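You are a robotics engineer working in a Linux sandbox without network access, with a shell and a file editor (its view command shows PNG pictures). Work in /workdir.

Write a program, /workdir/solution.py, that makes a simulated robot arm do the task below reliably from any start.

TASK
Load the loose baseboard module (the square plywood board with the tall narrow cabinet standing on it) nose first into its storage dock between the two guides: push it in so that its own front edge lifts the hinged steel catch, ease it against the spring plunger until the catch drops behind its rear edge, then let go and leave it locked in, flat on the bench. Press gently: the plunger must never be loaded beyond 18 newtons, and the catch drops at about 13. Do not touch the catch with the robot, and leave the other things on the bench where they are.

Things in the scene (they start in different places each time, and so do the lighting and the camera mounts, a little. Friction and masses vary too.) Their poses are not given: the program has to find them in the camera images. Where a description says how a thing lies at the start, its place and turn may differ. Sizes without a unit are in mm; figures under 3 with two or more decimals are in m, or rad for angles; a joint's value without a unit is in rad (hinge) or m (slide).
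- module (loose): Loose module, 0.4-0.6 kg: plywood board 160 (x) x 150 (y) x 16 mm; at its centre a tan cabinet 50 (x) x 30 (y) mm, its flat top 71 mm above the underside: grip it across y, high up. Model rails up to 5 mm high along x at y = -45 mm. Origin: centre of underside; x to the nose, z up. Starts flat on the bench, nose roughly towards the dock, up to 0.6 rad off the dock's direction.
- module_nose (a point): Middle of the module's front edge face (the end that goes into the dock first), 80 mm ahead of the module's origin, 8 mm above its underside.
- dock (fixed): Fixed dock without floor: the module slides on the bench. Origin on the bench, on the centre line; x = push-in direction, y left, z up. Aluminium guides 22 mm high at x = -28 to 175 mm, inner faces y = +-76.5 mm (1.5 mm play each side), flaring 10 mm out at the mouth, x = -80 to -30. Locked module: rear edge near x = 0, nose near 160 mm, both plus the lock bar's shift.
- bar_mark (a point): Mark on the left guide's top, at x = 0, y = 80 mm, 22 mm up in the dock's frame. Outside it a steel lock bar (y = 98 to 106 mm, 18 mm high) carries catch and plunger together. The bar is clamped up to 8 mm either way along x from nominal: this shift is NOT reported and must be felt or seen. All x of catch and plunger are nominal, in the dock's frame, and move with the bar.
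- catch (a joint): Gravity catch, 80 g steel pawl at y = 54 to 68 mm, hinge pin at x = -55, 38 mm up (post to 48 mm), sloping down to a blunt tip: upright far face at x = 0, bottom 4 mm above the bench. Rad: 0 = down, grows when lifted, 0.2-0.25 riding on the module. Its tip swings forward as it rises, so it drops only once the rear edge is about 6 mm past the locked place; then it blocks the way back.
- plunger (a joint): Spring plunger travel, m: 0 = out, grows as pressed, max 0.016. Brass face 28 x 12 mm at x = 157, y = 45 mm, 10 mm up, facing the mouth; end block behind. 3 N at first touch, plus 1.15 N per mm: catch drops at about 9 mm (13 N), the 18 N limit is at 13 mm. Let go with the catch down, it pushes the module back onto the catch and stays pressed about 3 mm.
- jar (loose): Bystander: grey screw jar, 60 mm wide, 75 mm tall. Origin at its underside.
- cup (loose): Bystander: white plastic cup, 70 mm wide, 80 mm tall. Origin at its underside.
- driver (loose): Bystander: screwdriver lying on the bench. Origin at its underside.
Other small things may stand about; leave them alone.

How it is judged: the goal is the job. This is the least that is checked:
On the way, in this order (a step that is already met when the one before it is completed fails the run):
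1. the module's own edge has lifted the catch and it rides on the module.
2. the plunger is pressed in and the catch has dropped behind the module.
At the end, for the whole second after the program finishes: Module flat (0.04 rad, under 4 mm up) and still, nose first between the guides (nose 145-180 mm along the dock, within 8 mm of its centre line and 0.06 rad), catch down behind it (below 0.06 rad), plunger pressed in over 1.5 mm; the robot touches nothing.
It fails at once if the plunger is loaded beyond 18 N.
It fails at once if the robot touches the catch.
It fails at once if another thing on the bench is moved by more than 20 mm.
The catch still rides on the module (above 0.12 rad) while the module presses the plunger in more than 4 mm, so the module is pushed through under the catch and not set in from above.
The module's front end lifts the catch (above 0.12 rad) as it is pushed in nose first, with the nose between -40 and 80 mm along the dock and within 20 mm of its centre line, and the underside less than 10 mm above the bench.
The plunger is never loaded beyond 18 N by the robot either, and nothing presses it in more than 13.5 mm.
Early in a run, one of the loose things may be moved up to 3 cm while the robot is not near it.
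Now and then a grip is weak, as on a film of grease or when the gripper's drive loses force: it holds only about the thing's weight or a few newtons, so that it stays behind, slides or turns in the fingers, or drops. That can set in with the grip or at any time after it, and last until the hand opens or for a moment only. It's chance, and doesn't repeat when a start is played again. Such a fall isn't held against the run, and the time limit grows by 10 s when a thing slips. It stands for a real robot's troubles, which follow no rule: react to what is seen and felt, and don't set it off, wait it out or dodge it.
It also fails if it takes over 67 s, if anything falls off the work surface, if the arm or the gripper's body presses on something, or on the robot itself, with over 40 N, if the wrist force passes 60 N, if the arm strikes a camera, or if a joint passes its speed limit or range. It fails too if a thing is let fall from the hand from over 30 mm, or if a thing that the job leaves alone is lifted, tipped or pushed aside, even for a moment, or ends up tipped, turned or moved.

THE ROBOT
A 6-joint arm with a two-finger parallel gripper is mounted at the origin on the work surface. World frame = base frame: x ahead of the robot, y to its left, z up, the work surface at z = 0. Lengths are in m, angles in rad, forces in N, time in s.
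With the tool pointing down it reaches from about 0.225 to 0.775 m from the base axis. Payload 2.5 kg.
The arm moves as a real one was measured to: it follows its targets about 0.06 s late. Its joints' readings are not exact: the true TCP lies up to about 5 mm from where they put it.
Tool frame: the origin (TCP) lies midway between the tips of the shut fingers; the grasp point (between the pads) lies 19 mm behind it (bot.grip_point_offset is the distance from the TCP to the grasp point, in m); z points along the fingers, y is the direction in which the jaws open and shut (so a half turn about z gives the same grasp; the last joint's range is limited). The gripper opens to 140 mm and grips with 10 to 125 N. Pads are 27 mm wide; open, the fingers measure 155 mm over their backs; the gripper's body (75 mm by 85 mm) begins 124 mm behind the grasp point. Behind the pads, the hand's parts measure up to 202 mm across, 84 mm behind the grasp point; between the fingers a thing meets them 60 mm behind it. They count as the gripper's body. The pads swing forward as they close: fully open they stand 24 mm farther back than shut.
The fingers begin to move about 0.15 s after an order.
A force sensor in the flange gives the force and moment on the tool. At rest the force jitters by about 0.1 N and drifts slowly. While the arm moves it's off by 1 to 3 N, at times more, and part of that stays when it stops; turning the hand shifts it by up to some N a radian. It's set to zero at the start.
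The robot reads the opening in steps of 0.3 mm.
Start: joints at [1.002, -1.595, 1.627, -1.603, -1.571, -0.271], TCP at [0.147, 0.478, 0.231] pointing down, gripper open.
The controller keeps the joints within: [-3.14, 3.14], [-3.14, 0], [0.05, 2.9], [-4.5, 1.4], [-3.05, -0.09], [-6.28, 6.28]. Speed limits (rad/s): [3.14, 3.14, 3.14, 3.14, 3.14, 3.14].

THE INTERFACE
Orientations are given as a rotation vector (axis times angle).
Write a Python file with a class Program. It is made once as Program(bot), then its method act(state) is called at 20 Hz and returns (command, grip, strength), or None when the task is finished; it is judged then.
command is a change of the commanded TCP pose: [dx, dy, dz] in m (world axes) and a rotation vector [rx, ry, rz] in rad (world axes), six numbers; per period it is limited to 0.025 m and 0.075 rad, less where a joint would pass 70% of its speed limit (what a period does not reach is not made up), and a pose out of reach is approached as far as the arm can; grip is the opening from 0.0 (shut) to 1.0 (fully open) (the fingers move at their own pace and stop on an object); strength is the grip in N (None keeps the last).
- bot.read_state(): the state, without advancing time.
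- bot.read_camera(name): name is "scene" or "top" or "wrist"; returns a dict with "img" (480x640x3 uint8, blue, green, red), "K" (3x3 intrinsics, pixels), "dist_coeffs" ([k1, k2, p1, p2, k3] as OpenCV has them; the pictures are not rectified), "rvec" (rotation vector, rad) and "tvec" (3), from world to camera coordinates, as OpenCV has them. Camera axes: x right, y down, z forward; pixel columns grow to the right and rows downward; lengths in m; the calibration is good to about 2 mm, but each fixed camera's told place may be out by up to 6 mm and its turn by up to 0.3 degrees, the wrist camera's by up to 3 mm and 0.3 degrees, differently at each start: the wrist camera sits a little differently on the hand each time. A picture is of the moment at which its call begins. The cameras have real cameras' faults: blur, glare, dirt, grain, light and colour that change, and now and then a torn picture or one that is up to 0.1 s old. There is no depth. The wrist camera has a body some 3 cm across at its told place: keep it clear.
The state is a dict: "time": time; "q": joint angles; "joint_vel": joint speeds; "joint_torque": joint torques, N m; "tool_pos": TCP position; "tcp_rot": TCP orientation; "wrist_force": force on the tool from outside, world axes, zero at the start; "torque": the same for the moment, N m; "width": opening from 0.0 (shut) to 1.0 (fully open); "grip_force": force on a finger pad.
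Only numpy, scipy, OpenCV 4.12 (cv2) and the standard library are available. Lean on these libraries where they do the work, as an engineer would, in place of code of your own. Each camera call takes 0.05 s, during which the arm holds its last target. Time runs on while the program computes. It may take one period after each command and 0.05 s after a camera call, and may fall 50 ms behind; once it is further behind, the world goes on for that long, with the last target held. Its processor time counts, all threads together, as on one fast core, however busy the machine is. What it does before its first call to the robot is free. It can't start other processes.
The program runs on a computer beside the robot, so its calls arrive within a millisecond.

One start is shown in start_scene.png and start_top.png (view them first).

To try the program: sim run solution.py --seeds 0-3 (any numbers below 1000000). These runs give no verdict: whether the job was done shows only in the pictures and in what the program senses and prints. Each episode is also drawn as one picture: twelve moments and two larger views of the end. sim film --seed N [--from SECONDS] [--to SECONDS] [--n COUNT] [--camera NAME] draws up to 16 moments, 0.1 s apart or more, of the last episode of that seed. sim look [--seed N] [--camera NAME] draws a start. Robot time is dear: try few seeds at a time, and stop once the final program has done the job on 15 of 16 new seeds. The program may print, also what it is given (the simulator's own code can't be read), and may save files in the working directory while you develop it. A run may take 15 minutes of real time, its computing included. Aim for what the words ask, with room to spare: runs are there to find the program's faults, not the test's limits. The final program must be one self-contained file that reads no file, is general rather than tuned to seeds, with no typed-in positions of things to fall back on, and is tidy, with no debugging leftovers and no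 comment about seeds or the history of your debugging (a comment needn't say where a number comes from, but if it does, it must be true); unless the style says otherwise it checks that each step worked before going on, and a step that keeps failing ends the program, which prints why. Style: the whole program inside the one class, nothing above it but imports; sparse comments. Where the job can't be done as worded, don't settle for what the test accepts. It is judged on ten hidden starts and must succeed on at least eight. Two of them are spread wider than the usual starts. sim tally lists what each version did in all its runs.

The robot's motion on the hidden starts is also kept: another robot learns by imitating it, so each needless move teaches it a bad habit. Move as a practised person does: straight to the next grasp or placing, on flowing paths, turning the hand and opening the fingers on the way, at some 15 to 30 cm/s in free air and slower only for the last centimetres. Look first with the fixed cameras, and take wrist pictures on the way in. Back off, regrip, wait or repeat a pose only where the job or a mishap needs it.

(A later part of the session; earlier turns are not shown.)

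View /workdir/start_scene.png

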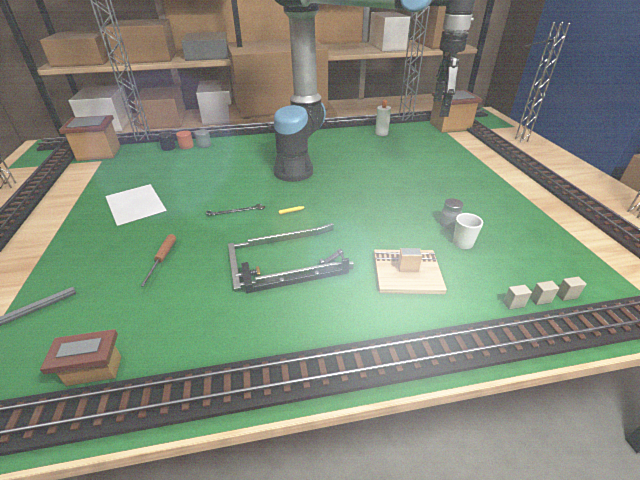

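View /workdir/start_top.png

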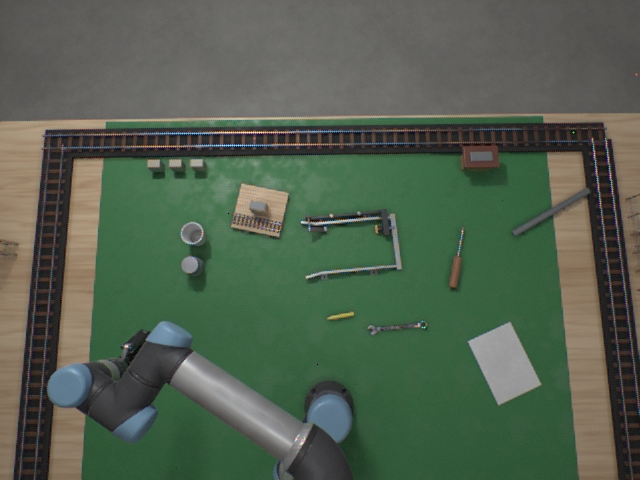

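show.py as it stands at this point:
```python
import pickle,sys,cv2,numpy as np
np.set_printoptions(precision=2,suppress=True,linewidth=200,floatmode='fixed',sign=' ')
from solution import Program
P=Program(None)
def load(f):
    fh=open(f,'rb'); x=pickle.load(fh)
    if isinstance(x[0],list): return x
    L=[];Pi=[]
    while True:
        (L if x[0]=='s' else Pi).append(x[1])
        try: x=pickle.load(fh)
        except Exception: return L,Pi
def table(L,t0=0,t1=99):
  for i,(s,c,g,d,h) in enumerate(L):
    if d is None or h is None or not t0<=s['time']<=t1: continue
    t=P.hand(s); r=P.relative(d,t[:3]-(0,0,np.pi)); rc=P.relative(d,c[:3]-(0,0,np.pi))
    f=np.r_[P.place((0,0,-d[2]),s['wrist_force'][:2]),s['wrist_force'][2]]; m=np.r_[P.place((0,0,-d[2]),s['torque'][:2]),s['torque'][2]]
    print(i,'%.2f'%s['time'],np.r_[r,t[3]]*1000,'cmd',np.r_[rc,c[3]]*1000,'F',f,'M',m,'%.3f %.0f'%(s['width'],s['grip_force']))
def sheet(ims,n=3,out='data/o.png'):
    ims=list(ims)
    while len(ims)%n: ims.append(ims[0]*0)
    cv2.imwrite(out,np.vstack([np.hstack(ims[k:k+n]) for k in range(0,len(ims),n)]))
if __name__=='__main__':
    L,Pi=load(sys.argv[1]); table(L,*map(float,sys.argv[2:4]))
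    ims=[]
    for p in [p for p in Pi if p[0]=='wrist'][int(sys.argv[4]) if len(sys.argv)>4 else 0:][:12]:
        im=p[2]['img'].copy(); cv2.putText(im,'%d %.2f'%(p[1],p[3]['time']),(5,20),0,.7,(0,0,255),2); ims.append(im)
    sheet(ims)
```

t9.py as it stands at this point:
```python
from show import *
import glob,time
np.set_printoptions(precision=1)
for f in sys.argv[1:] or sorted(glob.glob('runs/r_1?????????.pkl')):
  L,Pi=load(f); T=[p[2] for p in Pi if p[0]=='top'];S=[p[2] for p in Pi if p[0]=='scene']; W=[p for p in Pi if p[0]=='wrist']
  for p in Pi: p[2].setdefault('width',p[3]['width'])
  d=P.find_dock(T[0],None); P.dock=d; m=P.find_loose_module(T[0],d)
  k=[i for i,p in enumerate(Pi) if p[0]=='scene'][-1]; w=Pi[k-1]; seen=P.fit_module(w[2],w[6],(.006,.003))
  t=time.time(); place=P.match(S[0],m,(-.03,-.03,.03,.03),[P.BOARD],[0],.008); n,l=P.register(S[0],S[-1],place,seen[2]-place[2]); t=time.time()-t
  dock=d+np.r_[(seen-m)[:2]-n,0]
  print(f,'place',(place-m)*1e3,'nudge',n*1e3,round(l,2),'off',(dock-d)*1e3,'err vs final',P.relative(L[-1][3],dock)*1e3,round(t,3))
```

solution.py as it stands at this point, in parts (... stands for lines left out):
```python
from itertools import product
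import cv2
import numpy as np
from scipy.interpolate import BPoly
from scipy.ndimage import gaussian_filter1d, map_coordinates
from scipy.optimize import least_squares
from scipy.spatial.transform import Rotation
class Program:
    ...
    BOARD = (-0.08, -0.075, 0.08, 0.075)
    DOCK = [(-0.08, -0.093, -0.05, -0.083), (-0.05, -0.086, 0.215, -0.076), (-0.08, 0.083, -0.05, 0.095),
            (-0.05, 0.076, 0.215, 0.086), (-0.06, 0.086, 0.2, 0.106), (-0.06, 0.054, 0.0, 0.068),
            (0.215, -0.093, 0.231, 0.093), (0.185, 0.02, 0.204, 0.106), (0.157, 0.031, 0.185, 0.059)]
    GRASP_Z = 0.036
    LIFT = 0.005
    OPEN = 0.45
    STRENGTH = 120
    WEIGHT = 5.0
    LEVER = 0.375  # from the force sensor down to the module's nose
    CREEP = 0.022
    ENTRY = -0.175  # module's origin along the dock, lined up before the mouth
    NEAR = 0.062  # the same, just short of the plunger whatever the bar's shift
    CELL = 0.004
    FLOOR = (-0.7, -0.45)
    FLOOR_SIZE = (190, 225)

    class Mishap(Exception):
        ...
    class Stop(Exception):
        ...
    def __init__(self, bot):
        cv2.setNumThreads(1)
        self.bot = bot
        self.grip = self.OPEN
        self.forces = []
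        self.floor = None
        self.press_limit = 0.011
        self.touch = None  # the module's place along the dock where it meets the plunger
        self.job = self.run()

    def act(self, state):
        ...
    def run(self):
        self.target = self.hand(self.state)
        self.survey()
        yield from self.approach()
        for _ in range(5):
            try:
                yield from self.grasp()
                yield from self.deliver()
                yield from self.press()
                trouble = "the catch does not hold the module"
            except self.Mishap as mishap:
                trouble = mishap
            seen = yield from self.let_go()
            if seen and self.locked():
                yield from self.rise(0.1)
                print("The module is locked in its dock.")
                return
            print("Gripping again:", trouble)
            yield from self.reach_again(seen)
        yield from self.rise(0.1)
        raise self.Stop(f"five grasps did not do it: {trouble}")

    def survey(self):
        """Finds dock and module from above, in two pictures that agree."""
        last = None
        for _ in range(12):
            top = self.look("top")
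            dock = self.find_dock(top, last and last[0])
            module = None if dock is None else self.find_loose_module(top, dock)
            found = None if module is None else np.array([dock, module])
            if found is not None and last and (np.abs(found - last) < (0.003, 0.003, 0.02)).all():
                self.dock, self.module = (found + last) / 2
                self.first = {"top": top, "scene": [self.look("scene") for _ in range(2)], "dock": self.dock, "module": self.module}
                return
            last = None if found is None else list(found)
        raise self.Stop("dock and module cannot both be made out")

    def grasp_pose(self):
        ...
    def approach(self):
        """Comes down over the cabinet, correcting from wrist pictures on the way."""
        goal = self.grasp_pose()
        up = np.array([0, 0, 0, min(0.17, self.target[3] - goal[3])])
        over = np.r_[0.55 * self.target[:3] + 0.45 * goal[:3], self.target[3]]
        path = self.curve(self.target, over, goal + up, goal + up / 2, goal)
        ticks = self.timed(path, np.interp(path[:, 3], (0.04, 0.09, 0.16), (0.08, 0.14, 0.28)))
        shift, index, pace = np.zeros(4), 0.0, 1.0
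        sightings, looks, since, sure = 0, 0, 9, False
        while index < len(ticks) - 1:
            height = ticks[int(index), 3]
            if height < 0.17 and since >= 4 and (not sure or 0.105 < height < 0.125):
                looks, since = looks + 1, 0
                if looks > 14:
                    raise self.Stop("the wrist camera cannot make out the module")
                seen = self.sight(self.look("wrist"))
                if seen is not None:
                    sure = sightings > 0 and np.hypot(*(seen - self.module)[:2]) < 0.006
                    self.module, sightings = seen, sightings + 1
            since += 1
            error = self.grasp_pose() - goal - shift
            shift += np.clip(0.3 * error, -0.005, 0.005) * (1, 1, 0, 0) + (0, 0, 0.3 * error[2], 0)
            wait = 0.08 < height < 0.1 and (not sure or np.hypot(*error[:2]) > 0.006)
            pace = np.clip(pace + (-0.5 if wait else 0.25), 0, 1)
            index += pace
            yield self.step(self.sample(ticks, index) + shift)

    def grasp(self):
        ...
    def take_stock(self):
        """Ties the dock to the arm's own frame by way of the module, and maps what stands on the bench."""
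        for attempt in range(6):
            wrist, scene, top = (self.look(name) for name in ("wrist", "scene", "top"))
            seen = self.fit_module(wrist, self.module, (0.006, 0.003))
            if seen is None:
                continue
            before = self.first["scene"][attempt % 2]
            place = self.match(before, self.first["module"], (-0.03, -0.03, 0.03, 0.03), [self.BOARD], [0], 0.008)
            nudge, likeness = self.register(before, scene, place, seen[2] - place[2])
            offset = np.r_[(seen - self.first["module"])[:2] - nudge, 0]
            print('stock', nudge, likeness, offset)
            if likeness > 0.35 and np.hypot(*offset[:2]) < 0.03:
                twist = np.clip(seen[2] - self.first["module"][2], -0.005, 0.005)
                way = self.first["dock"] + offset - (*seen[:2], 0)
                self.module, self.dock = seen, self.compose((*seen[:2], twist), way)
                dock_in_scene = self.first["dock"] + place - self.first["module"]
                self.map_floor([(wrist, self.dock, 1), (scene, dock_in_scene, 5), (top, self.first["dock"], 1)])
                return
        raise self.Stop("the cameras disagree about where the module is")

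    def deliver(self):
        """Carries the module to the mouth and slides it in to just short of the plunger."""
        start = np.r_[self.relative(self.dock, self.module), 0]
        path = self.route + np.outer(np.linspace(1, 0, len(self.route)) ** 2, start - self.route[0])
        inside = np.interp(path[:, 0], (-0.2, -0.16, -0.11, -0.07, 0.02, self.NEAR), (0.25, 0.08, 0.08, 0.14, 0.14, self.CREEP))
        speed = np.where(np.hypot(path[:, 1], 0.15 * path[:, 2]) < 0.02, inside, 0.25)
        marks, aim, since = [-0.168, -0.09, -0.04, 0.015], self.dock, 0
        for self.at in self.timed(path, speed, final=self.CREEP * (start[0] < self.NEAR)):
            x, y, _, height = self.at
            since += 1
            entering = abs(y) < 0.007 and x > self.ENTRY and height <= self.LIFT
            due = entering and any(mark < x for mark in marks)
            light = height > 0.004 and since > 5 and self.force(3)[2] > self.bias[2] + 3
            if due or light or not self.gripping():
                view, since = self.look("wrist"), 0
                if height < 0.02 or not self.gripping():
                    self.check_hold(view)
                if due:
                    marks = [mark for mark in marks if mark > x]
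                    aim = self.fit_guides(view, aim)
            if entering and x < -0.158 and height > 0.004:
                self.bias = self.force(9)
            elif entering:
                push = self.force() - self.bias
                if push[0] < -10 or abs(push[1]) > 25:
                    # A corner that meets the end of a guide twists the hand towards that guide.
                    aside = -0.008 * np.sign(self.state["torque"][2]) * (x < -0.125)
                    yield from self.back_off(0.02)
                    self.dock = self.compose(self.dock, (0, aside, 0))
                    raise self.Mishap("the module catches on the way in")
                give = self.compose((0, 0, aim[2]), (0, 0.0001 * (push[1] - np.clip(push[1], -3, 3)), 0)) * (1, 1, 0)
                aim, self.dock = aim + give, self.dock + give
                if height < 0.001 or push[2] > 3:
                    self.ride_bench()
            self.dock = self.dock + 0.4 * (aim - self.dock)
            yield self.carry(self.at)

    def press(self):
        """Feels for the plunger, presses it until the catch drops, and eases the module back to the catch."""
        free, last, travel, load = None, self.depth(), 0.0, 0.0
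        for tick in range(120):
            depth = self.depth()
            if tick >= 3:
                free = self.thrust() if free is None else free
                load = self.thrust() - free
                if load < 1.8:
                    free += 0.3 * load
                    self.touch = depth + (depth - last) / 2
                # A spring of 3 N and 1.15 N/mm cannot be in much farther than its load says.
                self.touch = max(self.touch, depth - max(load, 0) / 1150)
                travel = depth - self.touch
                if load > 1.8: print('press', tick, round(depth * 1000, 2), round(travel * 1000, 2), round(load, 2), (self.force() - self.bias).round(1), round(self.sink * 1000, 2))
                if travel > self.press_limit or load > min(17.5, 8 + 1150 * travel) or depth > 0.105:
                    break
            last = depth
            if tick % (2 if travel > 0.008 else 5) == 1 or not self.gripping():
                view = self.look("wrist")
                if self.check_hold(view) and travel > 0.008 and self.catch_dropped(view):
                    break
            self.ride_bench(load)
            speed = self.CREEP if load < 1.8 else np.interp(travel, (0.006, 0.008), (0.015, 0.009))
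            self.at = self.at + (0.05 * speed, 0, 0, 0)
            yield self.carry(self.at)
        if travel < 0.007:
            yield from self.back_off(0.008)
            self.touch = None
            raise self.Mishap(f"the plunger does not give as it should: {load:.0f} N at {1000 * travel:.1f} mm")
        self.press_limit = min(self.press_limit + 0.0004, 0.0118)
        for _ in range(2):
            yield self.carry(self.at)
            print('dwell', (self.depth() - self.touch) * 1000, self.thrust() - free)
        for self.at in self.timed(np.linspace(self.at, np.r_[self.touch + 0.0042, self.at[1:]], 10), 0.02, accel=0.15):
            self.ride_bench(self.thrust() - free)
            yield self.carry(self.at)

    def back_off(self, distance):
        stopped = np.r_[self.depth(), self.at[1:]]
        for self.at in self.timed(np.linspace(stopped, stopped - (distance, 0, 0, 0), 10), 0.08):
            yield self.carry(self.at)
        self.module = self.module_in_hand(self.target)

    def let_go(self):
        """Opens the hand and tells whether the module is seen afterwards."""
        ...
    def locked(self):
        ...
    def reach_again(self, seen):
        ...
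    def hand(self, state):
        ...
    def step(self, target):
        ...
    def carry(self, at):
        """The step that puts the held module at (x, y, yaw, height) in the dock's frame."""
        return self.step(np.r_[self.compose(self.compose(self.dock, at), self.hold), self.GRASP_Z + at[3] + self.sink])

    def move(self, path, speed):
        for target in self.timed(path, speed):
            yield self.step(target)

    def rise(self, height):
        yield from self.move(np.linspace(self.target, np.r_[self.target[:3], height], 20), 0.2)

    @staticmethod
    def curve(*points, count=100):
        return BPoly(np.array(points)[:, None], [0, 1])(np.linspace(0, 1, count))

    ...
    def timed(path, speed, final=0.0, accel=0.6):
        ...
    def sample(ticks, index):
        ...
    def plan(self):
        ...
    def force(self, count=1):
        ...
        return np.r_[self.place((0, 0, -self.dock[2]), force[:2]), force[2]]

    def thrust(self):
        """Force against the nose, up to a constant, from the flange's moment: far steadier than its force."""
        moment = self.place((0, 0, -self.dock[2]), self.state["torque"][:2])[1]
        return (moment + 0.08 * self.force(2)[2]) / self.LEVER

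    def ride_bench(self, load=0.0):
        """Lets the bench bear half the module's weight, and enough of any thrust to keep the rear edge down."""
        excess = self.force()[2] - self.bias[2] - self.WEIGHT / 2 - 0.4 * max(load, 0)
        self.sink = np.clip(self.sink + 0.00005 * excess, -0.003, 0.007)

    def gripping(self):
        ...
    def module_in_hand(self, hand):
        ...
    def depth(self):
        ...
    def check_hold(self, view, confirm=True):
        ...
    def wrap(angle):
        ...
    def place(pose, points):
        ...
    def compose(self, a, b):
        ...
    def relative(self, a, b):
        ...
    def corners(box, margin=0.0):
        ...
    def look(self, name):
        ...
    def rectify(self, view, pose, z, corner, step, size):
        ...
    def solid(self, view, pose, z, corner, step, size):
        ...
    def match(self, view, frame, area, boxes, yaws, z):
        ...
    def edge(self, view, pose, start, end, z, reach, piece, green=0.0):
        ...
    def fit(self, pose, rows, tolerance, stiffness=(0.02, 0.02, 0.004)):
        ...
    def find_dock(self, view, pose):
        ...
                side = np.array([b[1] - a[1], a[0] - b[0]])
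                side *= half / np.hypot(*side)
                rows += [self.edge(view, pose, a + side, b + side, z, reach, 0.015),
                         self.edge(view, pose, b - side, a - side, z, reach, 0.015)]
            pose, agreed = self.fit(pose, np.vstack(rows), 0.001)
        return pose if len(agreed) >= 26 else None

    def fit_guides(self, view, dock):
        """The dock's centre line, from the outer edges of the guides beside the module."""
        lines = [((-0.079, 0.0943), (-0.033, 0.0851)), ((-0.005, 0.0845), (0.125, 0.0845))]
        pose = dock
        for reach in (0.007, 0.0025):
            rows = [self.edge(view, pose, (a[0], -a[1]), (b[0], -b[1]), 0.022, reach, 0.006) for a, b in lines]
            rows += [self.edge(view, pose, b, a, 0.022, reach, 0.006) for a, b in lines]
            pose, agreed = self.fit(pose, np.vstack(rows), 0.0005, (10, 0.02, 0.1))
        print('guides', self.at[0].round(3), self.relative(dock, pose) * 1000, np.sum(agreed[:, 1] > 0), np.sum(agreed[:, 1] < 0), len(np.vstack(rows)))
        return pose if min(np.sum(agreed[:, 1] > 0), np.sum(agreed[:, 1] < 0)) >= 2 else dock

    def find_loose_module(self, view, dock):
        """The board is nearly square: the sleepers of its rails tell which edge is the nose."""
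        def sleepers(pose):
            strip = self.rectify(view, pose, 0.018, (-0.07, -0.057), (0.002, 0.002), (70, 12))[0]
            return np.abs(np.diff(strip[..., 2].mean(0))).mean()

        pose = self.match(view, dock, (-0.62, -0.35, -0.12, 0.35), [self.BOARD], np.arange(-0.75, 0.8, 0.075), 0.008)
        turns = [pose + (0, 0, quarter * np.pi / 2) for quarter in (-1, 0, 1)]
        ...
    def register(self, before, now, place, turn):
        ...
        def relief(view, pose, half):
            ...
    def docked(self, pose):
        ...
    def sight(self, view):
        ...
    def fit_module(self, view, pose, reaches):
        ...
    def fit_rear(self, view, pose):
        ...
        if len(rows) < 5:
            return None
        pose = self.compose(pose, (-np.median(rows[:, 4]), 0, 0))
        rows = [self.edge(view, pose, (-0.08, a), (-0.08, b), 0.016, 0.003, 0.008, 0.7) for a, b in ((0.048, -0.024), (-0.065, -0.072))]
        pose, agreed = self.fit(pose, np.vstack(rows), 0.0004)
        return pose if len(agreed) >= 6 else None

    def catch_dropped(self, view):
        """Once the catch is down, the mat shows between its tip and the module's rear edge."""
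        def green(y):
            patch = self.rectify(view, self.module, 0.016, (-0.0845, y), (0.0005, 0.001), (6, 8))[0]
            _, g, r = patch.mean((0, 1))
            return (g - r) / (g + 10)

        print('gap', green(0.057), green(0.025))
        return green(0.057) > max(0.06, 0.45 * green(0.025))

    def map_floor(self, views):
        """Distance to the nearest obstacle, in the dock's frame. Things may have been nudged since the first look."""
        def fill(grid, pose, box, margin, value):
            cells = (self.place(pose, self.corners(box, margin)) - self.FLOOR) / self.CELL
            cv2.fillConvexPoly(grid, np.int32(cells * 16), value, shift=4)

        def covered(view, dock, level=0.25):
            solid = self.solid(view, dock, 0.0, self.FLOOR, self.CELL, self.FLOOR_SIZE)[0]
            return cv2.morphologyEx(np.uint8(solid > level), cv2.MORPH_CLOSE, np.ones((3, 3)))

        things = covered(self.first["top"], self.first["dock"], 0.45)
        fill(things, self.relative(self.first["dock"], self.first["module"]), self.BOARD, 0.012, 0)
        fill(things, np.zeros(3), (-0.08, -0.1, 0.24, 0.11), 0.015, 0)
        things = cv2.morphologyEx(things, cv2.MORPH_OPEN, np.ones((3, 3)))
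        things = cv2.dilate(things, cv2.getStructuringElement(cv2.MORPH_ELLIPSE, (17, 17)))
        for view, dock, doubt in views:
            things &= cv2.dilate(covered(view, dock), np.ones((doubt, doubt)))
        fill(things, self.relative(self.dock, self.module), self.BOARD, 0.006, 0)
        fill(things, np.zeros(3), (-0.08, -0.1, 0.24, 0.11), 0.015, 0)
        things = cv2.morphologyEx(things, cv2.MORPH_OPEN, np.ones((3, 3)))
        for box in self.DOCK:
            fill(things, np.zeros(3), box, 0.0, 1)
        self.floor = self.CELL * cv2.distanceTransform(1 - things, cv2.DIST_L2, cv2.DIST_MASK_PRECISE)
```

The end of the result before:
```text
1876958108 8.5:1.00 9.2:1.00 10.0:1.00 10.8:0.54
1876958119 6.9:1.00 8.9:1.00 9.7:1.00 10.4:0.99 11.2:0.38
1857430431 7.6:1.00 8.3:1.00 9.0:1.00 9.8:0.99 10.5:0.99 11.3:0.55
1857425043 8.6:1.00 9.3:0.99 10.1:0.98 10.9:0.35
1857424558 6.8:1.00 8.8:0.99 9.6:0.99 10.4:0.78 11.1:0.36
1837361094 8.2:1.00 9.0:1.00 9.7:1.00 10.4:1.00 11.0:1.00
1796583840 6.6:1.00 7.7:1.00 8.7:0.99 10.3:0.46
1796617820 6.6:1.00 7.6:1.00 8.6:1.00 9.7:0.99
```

```bash
cd /workdir; python3 - <<'E'
import re
s=open('solution.py').read()
def between(a,b,new):
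    global s
    i=s.index(a); j=s.index(b,i); s=s[:i]+new+s[j:]
def rep(a,b):
    global s
    assert s.count(a)==1,(a,s.count(a)); s=s.replace(a,b)
s=re.sub(r"^ *(if load > 1.8: )?print\('.*\n","",s,flags=re.M)
between("    def press(self):","    def back_off",'''    def press(self):
        """Feels for the plunger, presses it until the catch drops, and eases the module back to the catch."""
        touch = last = self.depth()
        free, riding, travel, load = None, None, 0.0, 0.0
        for tick in range(120):
            depth = self.depth()
            if tick >= 3:
                free = self.thrust() if free is None else free
                load = self.thrust() - free
                if load < 1.8:
                    free, touch = free + 0.3 * load, depth + (depth - last) / 2
                # The spring cannot be in much farther than its load says.
                touch = max(touch, depth - max(load, 0) / self.SPRING)
                travel = depth - touch
                if travel > 0.008:
                    self.touch = touch
                if travel > self.press_limit or load > min(16.8, 8 + self.SPRING * travel) or depth > 0.105:
                    break
            last = depth
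            if tick % (2 if travel > 0.008 else 5) == 1 or not self.gripping():
                view = self.look("wrist")
                if self.check_hold(view) and travel > 0.008:
                    catch = self.rectify(view, self.dock, 0.016, (touch - 0.097, 0.048), (0.001, 0.001), (22, 27))[0]
                    riding = catch if riding is None else riding
                    if travel > 0.0092 and cv2.matchTemplate(catch, riding, cv2.TM_CCOEFF_NORMED)[0, 0] < 0.75:
                        break
            self.ride_bench(load)
            speed = self.CREEP if load < 1.8 else np.interp(travel, (0.006, 0.008), (0.015, 0.009))
            self.at = self.at + (0.05 * speed, 0, 0, 0)
            yield self.carry(self.at)
        if travel < 0.008:
            self.stalls += 1
            yield from self.back_off(0.006)
            raise self.Mishap(f"the plunger will not go in: {load:.0f} N after {1000 * travel:.1f} mm")
        self.press_limit = min(self.press_limit + 0.0004, 0.012)
        yield self.carry(self.at)
        for self.at in self.timed(np.linspace(self.at, np.r_[touch + 0.004, self.at[1:]], 10), 0.02, accel=0.15):
            self.ride_bench(self.thrust() - free)
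            yield self.carry(self.at)

''')
between("    def catch_dropped(","    def map_floor","")
rep("    CREEP = 0.022\n","    SPRING = 1150\n    CREEP = 0.022\n")
rep("self.press_limit = 0.011\n","self.press_limit = 0.0112\n        self.stalls = 0\n")
rep("0.4 * max(load, 0)","0.2 * max(load, 0)")
rep("and enough of any thrust to keep the rear edge down.","and gives way before a thrust digs the nose in.")
between("        for _ in range(5):\n            try:","    def survey",'''        for grasps in range(1, 7):
            try:
                yield from self.grasp()
                yield from self.deliver()
                yield from self.press()
                trouble = "the catch does not hold the module"
            except self.Mishap as mishap:
                trouble = mishap
            seen = yield from self.let_go()
            if seen and self.locked():
                yield from self.rise()
                print("The module is locked in its dock.")
                return
            if grasps == 6 or self.stalls == 2:
                yield from self.rise()
                raise self.Stop(f"{trouble} (after {grasps} grasps)")
            print("Gripping again:", trouble)
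            yield from self.reach_again(seen)

''')
rep('''    def rise(self, height):
        yield from self.move(np.linspace(self.target, np.r_[self.target[:3], height], 20), 0.2)''','''    def rise(self):
        yield from self.move(np.linspace(self.target, self.target + (0, 0, 0, 0.065), 20), 0.2)''')
between("        sightings, looks","            since += 1\n            error",'''        marks, sightings, looks, since, sure = [0.17, 0.135, 0.11], 0, 0, 3, False
        while index < len(ticks) - 1:
            height = ticks[int(index), 3]
            due = any(height < mark for mark in marks)
            if since >= 3 and (due or height < 0.11 and not sure):
                marks, looks, since = [mark for mark in marks if mark < height], looks + 1, 0
                if looks > 14:
                    raise self.Stop("the wrist camera cannot make out the module")
                seen = self.sight(self.look("wrist"))
                sure = seen is not None and sightings > 0 and np.hypot(*(seen - self.module)[:2]) < 0.006
                if seen is not None:
                    self.module, sightings = seen, sightings + 1
''')
rep("wait = 0.08 < height < 0.1 and (not sure or np.hypot(*error[:2]) > 0.006)","wait = height < 0.1 and (marks or not sure or np.hypot(*error[:2]) > 0.006)")
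rep('''        for attempt in range(6):
            wrist,''','''        last = np.zeros(2)
        for attempt in range(8):
            wrist,''')
rep('''            if likeness > 0.35 and np.hypot''','''            confirmed, last = np.hypot(*(nudge - last)) < 0.003, nudge
            if confirmed and likeness > 0.35 and np.hypot''')
rep('''                if push[0] < -10 or''','''                if start[0] > self.NEAR and push[0] > 10:
                    self.touch = self.depth() - 0.003
                    raise self.Mishap("the catch is down already")
                if push[0] < -10 or''')
open('solution.py','w').write(s)
s=open('wrap.txt').read()
s=s.replace("        self._n += 1\n","        self._n += 1\n        if r is None: self.look('top'); self.look('wrist'); self.look('scene')\n")
s+='''    def fit_guides(self, view, dock):
        r = super().fit_guides(view, dock); self._g = getattr(self, '_g', []) + [round(float(self.relative(dock, r)[1] * 1000), 1)]
        return r
    def register(self, *a):
        r = super().register(*a); print('nudge', r[0] * 1000, round(r[1], 2)); return r
    def thrust(self):
        t = super().thrust(); self._t = getattr(self, '_t', []) + [(t, self.depth())]; return t
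    def locked(self):
        if hasattr(self, '_t'):
            t = np.array(self._t); k = self.touch or 0
            print('t %.1f load %.1f touch %.1f deepest %.2f rest %.2f' % (self.state['time'], t[:, 0].max() - np.median(t[:6, 0]), k * 1e3, (t[:, 1].max() - k) * 1e3, (self.relative(self.dock, self.module)[0] - k) * 1e3), 'guides', getattr(self, '_g', 0))
            del self._t
        return super().locked()
'''
open('wrap.txt','w').write(s)
E
cat solution.py wrap.txt > dev.py; sim run dev.py --seeds 8-11,1
```

```text
seed 8: ran (13.07 s, 0.07 s of it while the program computed)
  peaks (forces smoothed over 0.04 s; joint_speed as a share of its limit): {'wrist_N': 16.51, 'joint_speed': 0.28}
  printed:
    LOG runs/r_1907241773.pkl
    nudge [15.5684  2.7611] 0.8
    nudge [15.5677  2.765 ] 0.82
    t 10.9 load 15.0 touch 84.3 deepest 10.90 rest 2.50 guides [0.0, 0.4, -0.2, 0.2]
    The module is locked in its dock.
seed 9: ran (13.65 s)
  peaks (forces smoothed over 0.04 s; joint_speed as a share of its limit): {'wrist_N': 16.35, 'joint_speed': 0.26}
  printed:
    LOG runs/r_1907241758.pkl
    nudge [18.7671  7.5362] 0.64
    nudge [18.7685  7.5327] 0.7
    t 11.4 load 14.0 touch 83.0 deepest 10.46 rest 2.47 guides [0.0, 0.6, -0.5, -0.1]
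    The module is locked in its dock.
seed 10: ran (13.06 s, 0.06 s of it while the program computed)
  peaks (forces smoothed over 0.04 s; joint_speed as a share of its limit): {'wrist_N': 18.14, 'joint_speed': 0.28}
  printed:
    LOG runs/r_1907241884.pkl
    nudge [0. 0.] 0.79
    t 10.9 load 16.2 touch 77.6 deepest 11.46 rest 3.09 guides [0.0, 0.4, -0.4, -0.5]
    The module is locked in its dock.
seed 11: ran (19.7 s)
  peaks (forces smoothed over 0.04 s; joint_speed as a share of its limit): {'wrist_N': 21.91, 'joint_speed': 0.34}
  printed:
    LOG runs/r_1907241763.pkl
    nudge [0. 0.] 0.76
    Gripping again: the module catches on the way in
    Gripping again: the module catches on the way in
    Gripping again: the module catches on the way in
    Gripping again: the module catches on the way in
    t 15.1 load 14.3 touch 0.0 deepest 73.72 rest 67.52 guides [0.0, 0.0, 0.0, 0.0, 0.0, -1.2, -0.5, -0.4]
    Gripping again: the plunger will not go in: 15 N after 0.4 mm
    t 17.5 load 13.3 touch 0.0 deepest 73.55 rest 67.43 guides [0.0, 0.0, 0.0, 0.0, 0.0, -1.2, -0.5, -0.4, -0.4]
    Stopped: the plunger will not go in: 13 N after 0.7 mm (after 6 grasps)
seed 1: ran (12.77 s, 0.07 s of it while the program computed)
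  peaks (forces smoothed over 0.04 s; joint_speed as a share of its limit): {'wrist_N': 16.89, 'joint_speed': 0.38}
  printed:
    LOG runs/r_1911334239.pkl
    nudge [0. 0.] 0.8
    t 10.6 load 15.2 touch 76.4 deepest 11.11 rest 2.62 guides [0.0, -0.5, -0.6, -0.3]
    The module is locked in its dock.
seed 1 drawn, picture: /workdir/pics/film_35_1.png
seed 8 drawn, picture: /workdir/pics/film_35_8.png
seed 9 drawn, picture: /workdir/pics/film_35_9.png
seed 10 drawn, picture: /workdir/pics/film_35_10.png
seed 11 drawn, picture: /workdir/pics/film_35_11.png
5 run
```

```bash
cd /workdir; python3 show.py runs/r_1907241763.pkl 3 99 | awk '($1>58 && $1<100) || ($1>250 && $1<275)'; python3 - <<'E'
from show import *
np.set_printoptions(precision=4)
L,Pi=load('runs/r_1907241763.pkl')
ds=[l[3] for l in L]; last=None
for i,d in enumerate(ds):
    if last is None or np.abs(d-last)[:2].max()>.002: print(i,d); last=d
print(ds[-1])
for p in Pi:
    if p[0]=='wrist' and p[1]<70: print(p[1],p[2]['hand'],p[6])
E
```

View /workdir/pics/film_35_11.png

```text
59 3.50 [-348.24  -64.28  439.21   40.64] cmd [-327.09  -54.39  384.65   41.00] F [-0.29  0.26 -2.98] M [-0.07  0.13  0.01] 0.190 117
60 3.55 [-338.50  -59.90  415.78   40.65] cmd [-317.01  -49.76  352.98   41.00] F [-0.12 -0.57 -1.97] M [-0.03  0.04 -0.00] 0.190 117
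61 3.60 [-328.31  -55.27  387.67   40.65] cmd [-307.10  -45.20  319.41   41.00] F [ 1.15  0.98 -3.57] M [ 0.02 -0.04  0.00] 0.190 117
62 3.65 [-318.17  -50.61  356.43   40.66] cmd [-297.31  -40.70  284.52   41.00] F [-1.71  0.18 -2.59] M [ 0.01 -0.06 -0.01] 0.190 117
63 3.70 [-308.20  -46.02  323.17   40.66] cmd [-287.58  -36.28  248.81   41.00] F [-1.71 -0.78 -3.54] M [ 0.02 -0.05 -0.01] 0.190 117
64 3.75 [-298.39  -41.51  288.55   40.67] cmd [-277.87  -31.92  212.77   41.00] F [-1.00  0.80 -4.39] M [ 0.02 -0.05 -0.01] 0.190 117
65 3.80 [-288.64  -37.08  253.04   40.67] cmd [-268.10  -27.64  176.90   41.00] F [-0.17  0.27 -5.86] M [ 0.01 -0.04  0.00] 0.190 117
66 3.85 [-278.93  -32.72  217.17   40.67] cmd [-258.22  -23.44  141.73   41.00] F [-0.95  1.99 -4.16] M [ 0.01 -0.02 -0.01] 0.190 117
67 3.90 [-269.17  -28.43  181.42   40.68] cmd [-248.15  -19.32  107.90   41.00] F [-0.45  1.25 -6.33] M [ 0.02 -0.01  0.01] 0.190 117
68 3.95 [-259.30  -24.22  146.32   40.67] cmd [-237.81  -15.32   76.18   41.00] F [-1.73  0.27 -2.85] M [ 0.01  0.00 -0.00] 0.190 117
69 4.00 [-249.25  -20.10  112.53   40.67] cmd [-227.11  -11.48   47.68   41.00] F [-1.15  1.74 -3.45] M [ 0.02  0.01 -0.01] 0.190 117
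70 4.05 [-238.95  -16.09   80.83   40.67] cmd [-215.97   -7.90   23.94   41.00] F [-0.98 -0.33 -4.02] M [ 0.03  0.02  0.00] 0.190 117
71 4.10 [-228.29  -12.23   52.29   40.68] cmd [-205.07   -4.89    7.90   41.00] F [ 1.35  1.19 -4.85] M [ 0.04  0.04 -0.02] 0.190 118
72 4.15 [-217.30   -8.66   28.63   40.67] cmd [-195.16   -2.72    0.85   41.00] F [ 1.83 -0.20 -5.01] M [ 0.06 -0.05 -0.02] 0.190 118
73 4.20 [-206.46   -5.62   11.89   40.67] cmd [-185.65   -1.27    0.30   41.00] F [ 0.31 -0.72 -5.89] M [ 0.13 -0.17 -0.02] 0.190 118
74 4.25 [-196.33   -3.32    3.31   40.67] cmd [-177.16   -0.66    0.32   41.00] F [-0.76  0.01 -5.44] M [ 0.11 -0.12 -0.01] 0.190 118
75 4.30 [-186.81   -1.79    0.74   40.67] cmd [-170.15   -0.63    0.34   41.00] F [ 0.91  0.60 -6.98] M [ 0.12 -0.19 -0.00] 0.190 117
76 4.35 [-178.25   -1.04    0.10   40.67] cmd [-164.48   -0.65    0.35   41.00] F [ 1.68  2.72 -4.45] M [ 0.11 -0.25 -0.01] 0.190 117
77 4.45 [-169.16   -0.89   -0.47   40.67] cmd [-159.87   -0.66    0.36   40.99] F [-2.85  0.24 -3.75] M [-0.02  0.46 -0.01] 0.190 117
78 4.50 [-165.05   -0.92    0.19   40.69] cmd [-155.83   -0.67    0.37   40.77] F [ 0.51  0.23 -3.90] M [ 0.00 -0.01 -0.01] 0.190 117
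79 4.55 [-160.46   -0.95    0.31   40.64] cmd [-151.84   -0.68    0.37   40.51] F [ 0.55  0.12 -4.17] M [-0.01 -0.12 -0.01] 0.190 117
80 4.60 [-156.27   -0.96    0.28   40.48] cmd [-147.85   -0.69    0.38   40.25] F [-0.18 -0.80 -3.60] M [ 0.00 -0.06  0.01] 0.190 117
81 4.65 [-152.27   -0.97    0.29   40.24] cmd [-143.85   -0.70    0.39   40.00] F [-0.05  0.77 -4.39] M [ 0.01 -0.05 -0.01] 0.190 117
82 4.70 [-148.29   -1.00    0.35   39.98] cmd [-139.86   -0.71    0.39   39.74] F [ 0.06  0.80 -4.57] M [ 0.00 -0.04 -0.03] 0.190 117
83 4.75 [-144.30   -1.01    0.37   39.71] cmd [-135.87   -0.71    0.40   39.48] F [-1.30  0.38 -4.94] M [-0.00 -0.05  0.00] 0.190 117
84 4.80 [-140.31   -1.02    0.38   39.46] cmd [-131.88   -0.72    0.41   39.23] F [-0.80  0.25 -3.58] M [ 0.00 -0.03 -0.01] 0.190 117
85 4.85 [-136.32   -1.02    0.39   39.21] cmd [-127.89   -0.73    0.41   38.97] F [ 0.18  0.89 -3.45] M [-0.00 -0.02 -0.01] 0.190 117
86 4.90 [-132.34   -1.03    0.40   38.95] cmd [-123.90   -0.74    0.42   38.72] F [-0.57 -0.48 -4.43] M [-0.01 -0.05  0.00] 0.190 117
87 4.95 [-128.35   -1.05    0.40   38.69] cmd [-119.90   -0.75    0.43   38.46] F [ 0.69  1.32 -5.16] M [ 0.01 -0.03  0.00] 0.190 117
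88 5.00 [-124.37   -1.06    0.43   38.43] cmd [-115.91   -0.76    0.43   38.20] F [ 1.96  0.55 -3.98] M [ 0.01 -0.04 -0.00] 0.190 118
89 5.05 [-120.38   -1.06    0.43   38.19] cmd [-111.92   -0.76    0.44   37.95] F [ 0.99  0.24 -3.88] M [-0.01 -0.04 -0.01] 0.190 118
90 5.10 [-116.39   -1.07    0.44   37.93] cmd [-107.89   -0.77    0.45   37.69] F [ 0.56 -1.02 -3.47] M [-0.00 -0.03  0.01] 0.190 118
91 5.15 [-112.38   -1.08    0.43   37.67] cmd [-103.63   -0.78    0.45   37.42] F [-0.72 -0.05 -3.21] M [-0.00 -0.04 -0.00] 0.190 118
92 5.20 [-108.55   -1.33    0.46   37.27] cmd [-99.05  -0.79   0.46  37.12] F [-2.71 -3.26 -4.22] M [-1.41  0.86 -0.11] 0.190 118
93 5.25 [-105.04   -1.94    0.89   36.76] cmd [-106.33   -0.80    0.46   36.80] F [-22.26 -13.79  11.05] M [-4.61  7.36  0.47] 0.190 120
94 5.30 [-101.81   -1.84    0.25   36.54] cmd [-108.13   -0.80    0.46   36.80] F [ 6.57 -5.07 -4.04] M [-1.77 -1.28 -0.23] 0.190 118
95 5.35 [-104.48   -1.65   -0.96   36.36] cmd [-111.65   -0.80    0.46   36.80] F [ 2.03 -5.69 -0.21] M [-1.81 -0.76 -0.60] 0.190 118
96 5.40 [-107.56   -1.59   -0.58   36.34] cmd [-115.65   -0.80    0.46   36.80] F [ 2.35 -2.25 -3.35] M [-0.78 -0.54 -0.24] 0.190 118
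97 5.45 [-111.18   -1.24    0.05   36.43] cmd [-119.59   -0.80    0.46   36.80] F [ 1.25  0.61 -3.70] M [ 0.05 -0.13 -0.00] 0.190 118
98 5.50 [-115.06   -1.10    0.21   36.50] cmd [-122.85   -0.80    0.46   36.80] F [ 0.19  0.83 -4.07] M [ 0.02 -0.04 -0.01] 0.190 118
99 5.55 [-118.95   -1.10    0.35   36.50] cmd [-124.14   -0.80    0.46   36.80] F [-0.69  0.36 -3.57] M [ 0.00  0.06 -0.01] 0.190 118
251 13.95 [65.01 -1.14  0.42 36.69] cmd [67.52 -0.90  0.38 36.90] F [-1.32  0.53 -2.56] M [-0.19  0.18 -0.06] 0.188 118
252 14.00 [66.11 -1.13  0.40 36.68] cmd [68.62 -0.90  0.38 36.93] F [-1.34  0.61 -1.79] M [-0.23  0.22 -0.07] 0.188 118
253 14.05 [67.20 -1.12  0.40 36.69] cmd [69.72 -0.90  0.38 36.98] F [-1.36 -0.45 -1.28] M [-0.21  0.21 -0.09] 0.188 118
254 14.15 [68.61 -1.14  0.32 36.69] cmd [70.82 -0.90  0.38 37.00] F [-0.98  0.45 -2.12] M [-0.15  0.23 -0.04] 0.188 118
255 14.20 [69.45 -1.16  0.41 36.71] cmd [71.92 -0.90  0.38 37.00] F [-0.63  0.44 -2.32] M [-0.14  0.12 -0.03] 0.188 118
256 14.25 [70.51 -1.17  0.45 36.72] cmd [73.02 -0.90  0.38 37.00] F [-1.17  0.38 -2.55] M [-0.12  0.07 -0.02] 0.188 118
257 14.30 [71.62 -1.17  0.41 36.73] cmd [74.12 -0.90  0.38 36.97] F [-1.03 -0.28 -3.04] M [-0.12  0.06 -0.02] 0.188 118
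258 14.35 [72.73 -1.17  0.41 36.73] cmd [75.22 -0.90  0.38 36.92] F [-1.25 -0.26 -3.39] M [-0.15  0.10 -0.04] 0.188 118
259 14.45 [73.44 -1.14  0.69 36.69] cmd [75.97 -0.90  0.38 37.17] F [-9.33 -1.19  4.27] M [-0.81  2.92  0.03] 0.190 119
260 14.50 [73.67 -1.11  1.09 36.71] cmd [72.98 -0.90  0.38 37.17] F [-15.18  -1.94   8.75] M [-1.29  4.87  0.09] 0.190 119
261 14.55 [73.52 -1.11  1.29 36.84] cmd [70.75 -0.90  0.38 37.17] F [-8.84 -0.82  3.77] M [-0.91  3.20  0.15] 0.188 118
262 14.60 [72.80 -1.20  0.64 36.89] cmd [68.52 -0.90  0.38 37.17] F [ 1.44  0.68 -4.08] M [-0.03 -0.41 -0.01] 0.188 118
263 14.65 [70.92 -1.19  0.36 36.89] cmd [67.75 -0.90  0.38 37.17] F [-0.18 -0.09 -3.37] M [-0.05 -0.14 -0.01] 0.188 118
264 14.70 [68.88 -1.22  0.41 36.86] cmd [67.74 -0.90  0.38 37.17] F [-1.04  0.12 -2.70] M [-0.05  0.09 -0.04] 0.188 118
265 14.75 [67.81 -1.23  0.54 36.85] cmd [67.74 -0.90  0.38 37.17] F [-0.82  0.47 -3.91] M [-0.07  0.03 -0.03] 0.188 118
266 14.80 [67.56 -1.24  0.60 36.85] cmd [67.74 -0.90  0.38 37.17] F [ 0.27  0.46 -3.64] M [-0.06 -0.06  0.00] 0.188 118
267 14.85 [67.56 -1.22  0.52 36.85] cmd [67.74 -0.90  0.38 37.17] F [ 0.39  0.28 -3.41] M [-0.03 -0.07 -0.01] 0.188 118
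268 14.90 [67.59 -1.22  0.46 36.85] cmd [67.74 -0.90  0.38 37.17] F [ 0.07  0.69 -3.10] M [-0.02 -0.06 -0.02] 0.188 118
269 14.95 [67.65 -1.08  0.41 36.95] cmd [67.74 -0.90  0.38 37.17] F [ 0.34  0.93  1.38] M [ 0.02 -0.00 -0.01] 0.260 0
270 15.00 [67.74 -0.92  0.38 37.10] cmd [67.74 -0.90  0.38 37.17] F [ 0.43  0.29  0.80] M [-0.02 -0.01 -0.00] 0.348 0
271 15.05 [67.75 -0.90  0.39 37.14] cmd [67.63 -0.45  0.08 36.58] F [ 0.59  0.35  0.87] M [-0.02 -0.01 -0.01] 0.434 0
272 15.15 [67.74 -0.79  0.33 37.08] cmd [67.52  0.00 -0.21 36.00] F [ 0.26 -0.17  1.43] M [-0.04 -0.01 -0.00] 0.450 0
273 15.20 [67.67 -0.44  0.09 36.68] cmd [67.52  0.00 -0.21 36.00] F [ 0.24 -0.20  0.63] M [-0.02 -0.02  0.00] 0.450 0
274 15.25 [67.56 -0.13 -0.14 36.16] cmd [67.52  0.00 -0.21 36.00] F [-0.02  0.30  0.07] M [ 0.01  0.00 -0.00] 0.450 0
0 [ 0.4167 -0.0631 -1.7525]
46 [ 0.4273 -0.0685 -1.7562]
217 [ 0.4253 -0.0681 -1.7565]
281 [ 0.4232 -0.0677 -1.7642]
[ 0.4231 -0.0677 -1.7644]
24 [ 0.3604  0.3598  1.7674  0.1776] [ 0.4070  0.3338 -1.2656]
28 [ 0.3993  0.3384  1.8348  0.1396] [ 0.4206  0.3265 -1.2697]
31 [ 0.4128  0.3312  1.8573  0.1110] [ 0.4199  0.3274 -1.2717]
46 [ 0.4194  0.3278  1.8718  0.0360] [ 0.4196  0.3279 -1.2697]
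49 [ 0.4197  0.3280  1.8720  0.0365] [ 0.4190  0.3284 -1.2692]
```

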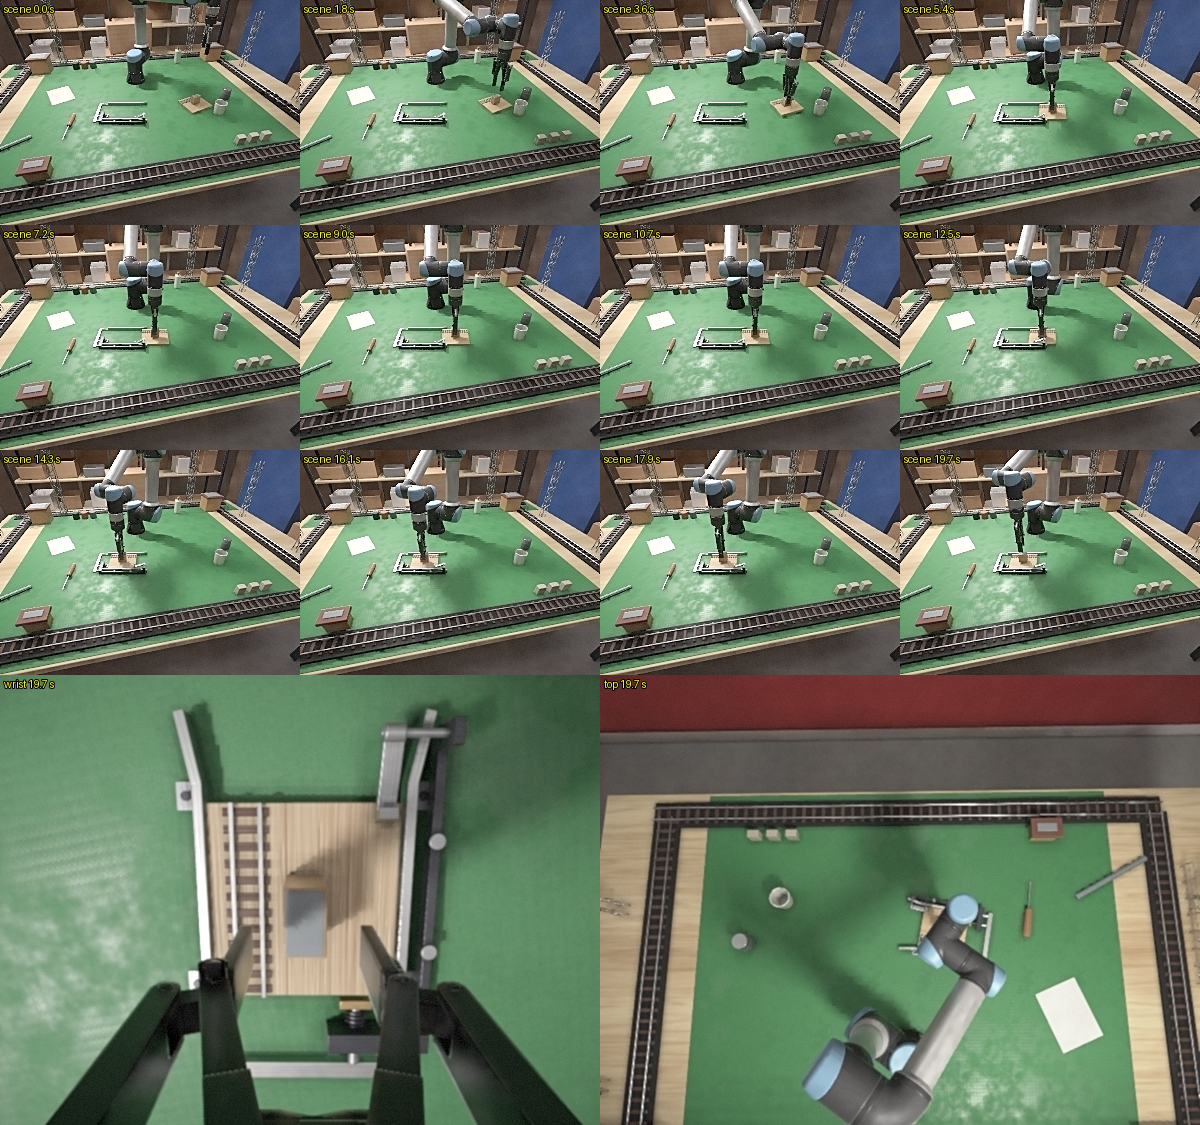

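```bash
cd /workdir; python3 - <<'E'
s=open('solution.py').read()
def between(a,b,new):
    global s
    i=s.index(a); j=s.index(b,i); s=s[:i]+new+s[j:]
def rep(a,b):
    global s
    assert s.count(a)==1,(a,s.count(a)); s=s.replace(a,b)
between("    def deliver(self):","    def press",'''    def deliver(self):
        """Carries the module to the mouth and slides it in to just short of the plunger."""
        start = np.r_[self.relative(self.dock, self.module), 0]
        path = self.route + np.outer(np.linspace(1, 0, len(self.route)) ** 2, start - self.route[0])
        inside = np.interp(path[:, 0], (-0.2, -0.16, -0.135, -0.12, -0.106, -0.07, 0.02, self.NEAR),
                           (0.25, 0.09, 0.08, 0.035, 0.035, 0.15, 0.15, self.CREEP))
        speed = np.where(np.hypot(path[:, 1], 0.15 * path[:, 2]) < 0.02, inside, 0.25)
        marks, aim, since = [-0.168, -0.119, -0.111, -0.04, 0.025], self.dock, 0
        for self.at in self.timed(path, speed, final=self.CREEP * (start[0] < self.NEAR)):
            x, y, _, height = self.at
            since += 1
            entering = abs(y) < 0.007 and x > self.ENTRY and height <= self.LIFT
            due = entering and any(mark < x for mark in marks)
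            light = height > 0.004 and since > 5 and self.force(3)[2] > self.bias[2] + 3
            if due or light or not self.gripping():
                view, since = self.look("wrist"), 0
                if height < 0.02 or not self.gripping():
                    self.check_hold(view)
                if due:
                    marks = [mark for mark in marks if mark > x]
                    aim = self.fit_guides(view, aim)
            if entering and x < -0.158 and height > 0.004:
                self.bias = self.force(9)
            elif entering:
                along, _, up = self.force() - self.bias
                side = self.moment()[0] / self.LEVER
                if start[0] > self.NEAR and along > 10:
                    self.touch = self.depth() - 0.003
                    raise self.Mishap("the catch is down already")
                if along < -10 or abs(side) > 25:
                    # A corner that meets the tip of a flare twists the hand towards that guide.
                    away = -0.008 * np.sign(self.moment()[2]) if x < -0.125 else 0.0015 * np.sign(side)
                    yield from self.back_off(0.02)
                    self.dock = self.compose(aim, (0, away, 0))
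                    raise self.Mishap("the module catches on the way in")
                give = (0, np.clip(0.00015 * (side - np.clip(side, -2, 2)), -0.0007, 0.0007), 0)
                aim, self.dock = self.compose(aim, give), self.compose(self.dock, give)
                if height < 0.001 or up > 3:
                    self.ride_bench()
            self.dock = self.dock + 0.6 * (aim - self.dock)
            yield self.carry(self.at)

''')
between("    def thrust(self):","    def ride_bench",'''    def moment(self):
        """The flange's moment in the dock's axes: a far steadier gauge of forces on the board than its force."""
        return np.r_[self.place((0, 0, -self.dock[2]), self.state["torque"][:2]), self.state["torque"][2]]

    def thrust(self):
        """Force against the nose, up to a constant."""
        return (self.moment()[1] + 0.08 * self.force(2)[2]) / self.LEVER

''')
rep("0.022, reach, 0.006) for a, b in lines]\n            rows +=","0.022, reach, 0.004) for a, b in lines]\n            rows +=")
rep("0.022, reach, 0.006)","0.022, reach, 0.004)")
rep("range(1, 7)","range(1, 9)"); rep("grasps == 6","grasps == 8")
open('solution.py','w').write(s)
E
cat > t11.py <<'E'
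from show import *
import glob
for f in sorted(glob.glob('runs/r_1?????????.pkl')):
  L,Pi=load(f); out=[]
  fin=L[-1][3]
  for p in Pi:
    if p[0]!='wrist' or p[5] is None: continue
    v=p[2]; v.setdefault('width',.194); x=P.relative(p[4],v['hand'])[0]
    if -.135<x<-.09:
        r=P.fit_guides(v,p[4]); out.append('%.0f: %s (final %.1f)'%(x*1e3,'none' if r is p[4] else '%.1f'%(P.relative(p[4],P.compose(r,(-.03,0,0)))[1]*1e3),P.relative(p[4],P.compose(fin,(-.03,0,0)))[1]*1e3))
  print(f,out)
  mx=[P.place((0,0,-l[3][2]),l[0]['torque'][:2])[0] for l in L if l[4] is not None and -.16<P.relative(l[3],l[1])[0]<-.13]
  print('   Mx',np.round(np.median(mx),2),np.round(np.std(mx),2))
E
python3 t11.py
```

```text
runs/r_1796583840.pkl ['-129: none (final -0.7)', '-108: 0.1 (final -0.7)']
   Mx 0.0 0.01
runs/r_1796586929.pkl ['-131: none (final -2.0)', '-110: -0.9 (final -2.0)']
   Mx -0.01 0.01
runs/r_1796617820.pkl ['-129: none (final -1.8)', '-111: -1.1 (final -1.8)']
   Mx 0.01 0.02
runs/r_1837361094.pkl ['-99: -1.1 (final -1.8)', '-93: none (final -1.8)', '-94: -1.2 (final -1.8)', '-94: -1.2 (final -1.8)', '-93: -0.1 (final -0.7)']
   Mx 0.01 0.02
runs/r_1837361114.pkl ['-96: -1.2 (final -2.3)']
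   Mx -0.01 0.01
runs/r_1857424558.pkl ['-99: 0.5 (final -0.1)', '-95: 0.5 (final -0.1)', '-93: none (final -0.1)', '-103: 0.7 (final -0.1)', '-103: 0.7 (final -0.1)', '-97: 0.0 (final -0.7)']
   Mx 0.08 0.03
runs/r_1857425043.pkl ['-97: -0.8 (final -2.0)']
   Mx -0.05 0.01
runs/r_1857430431.pkl ['-97: -2.0 (final -2.6)']
   Mx -0.01 0.01
runs/r_1857460488.pkl []
   Mx -0.04 0.26
runs/r_1876958108.pkl ['-98: -2.0 (final -3.0)']
   Mx -0.01 0.01
runs/r_1876958117.pkl ['-95: 1.9 (final 0.8)']
   Mx 0.02 0.02
runs/r_1876958119.pkl ['-97: -1.2 (final -1.9)']
   Mx -0.02 0.01
runs/r_1907241758.pkl ['-99: 0.6 (final 0.3)']
   Mx 0.01 0.01
runs/r_1907241763.pkl ['-125: none (final -3.9)', '-126: none (final -3.9)', '-126: none (final -3.9)', '-129: none (final -3.4)', '-129: none (final -3.4)', '-129: none (final -3.4)', '-127: none (final -3.0)', '-127: none (final -3.0)', '-127: none (final -3.0)', '-126: none (final -2.9)', '-126: none (final -2.9)', '-126: none (final -2.9)', '-99: -1.2 (final -2.5)']
   Mx 0.0 0.01
runs/r_1907241773.pkl ['-96: 0.4 (final 0.4)']
   Mx -0.0 0.0
runs/r_1907241884.pkl ['-97: 0.4 (final -0.4)']
   Mx 0.02 0.02
runs/r_1911334239.pkl ['-100: -0.5 (final -1.2)']
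   Mx 0.01 0.01
```

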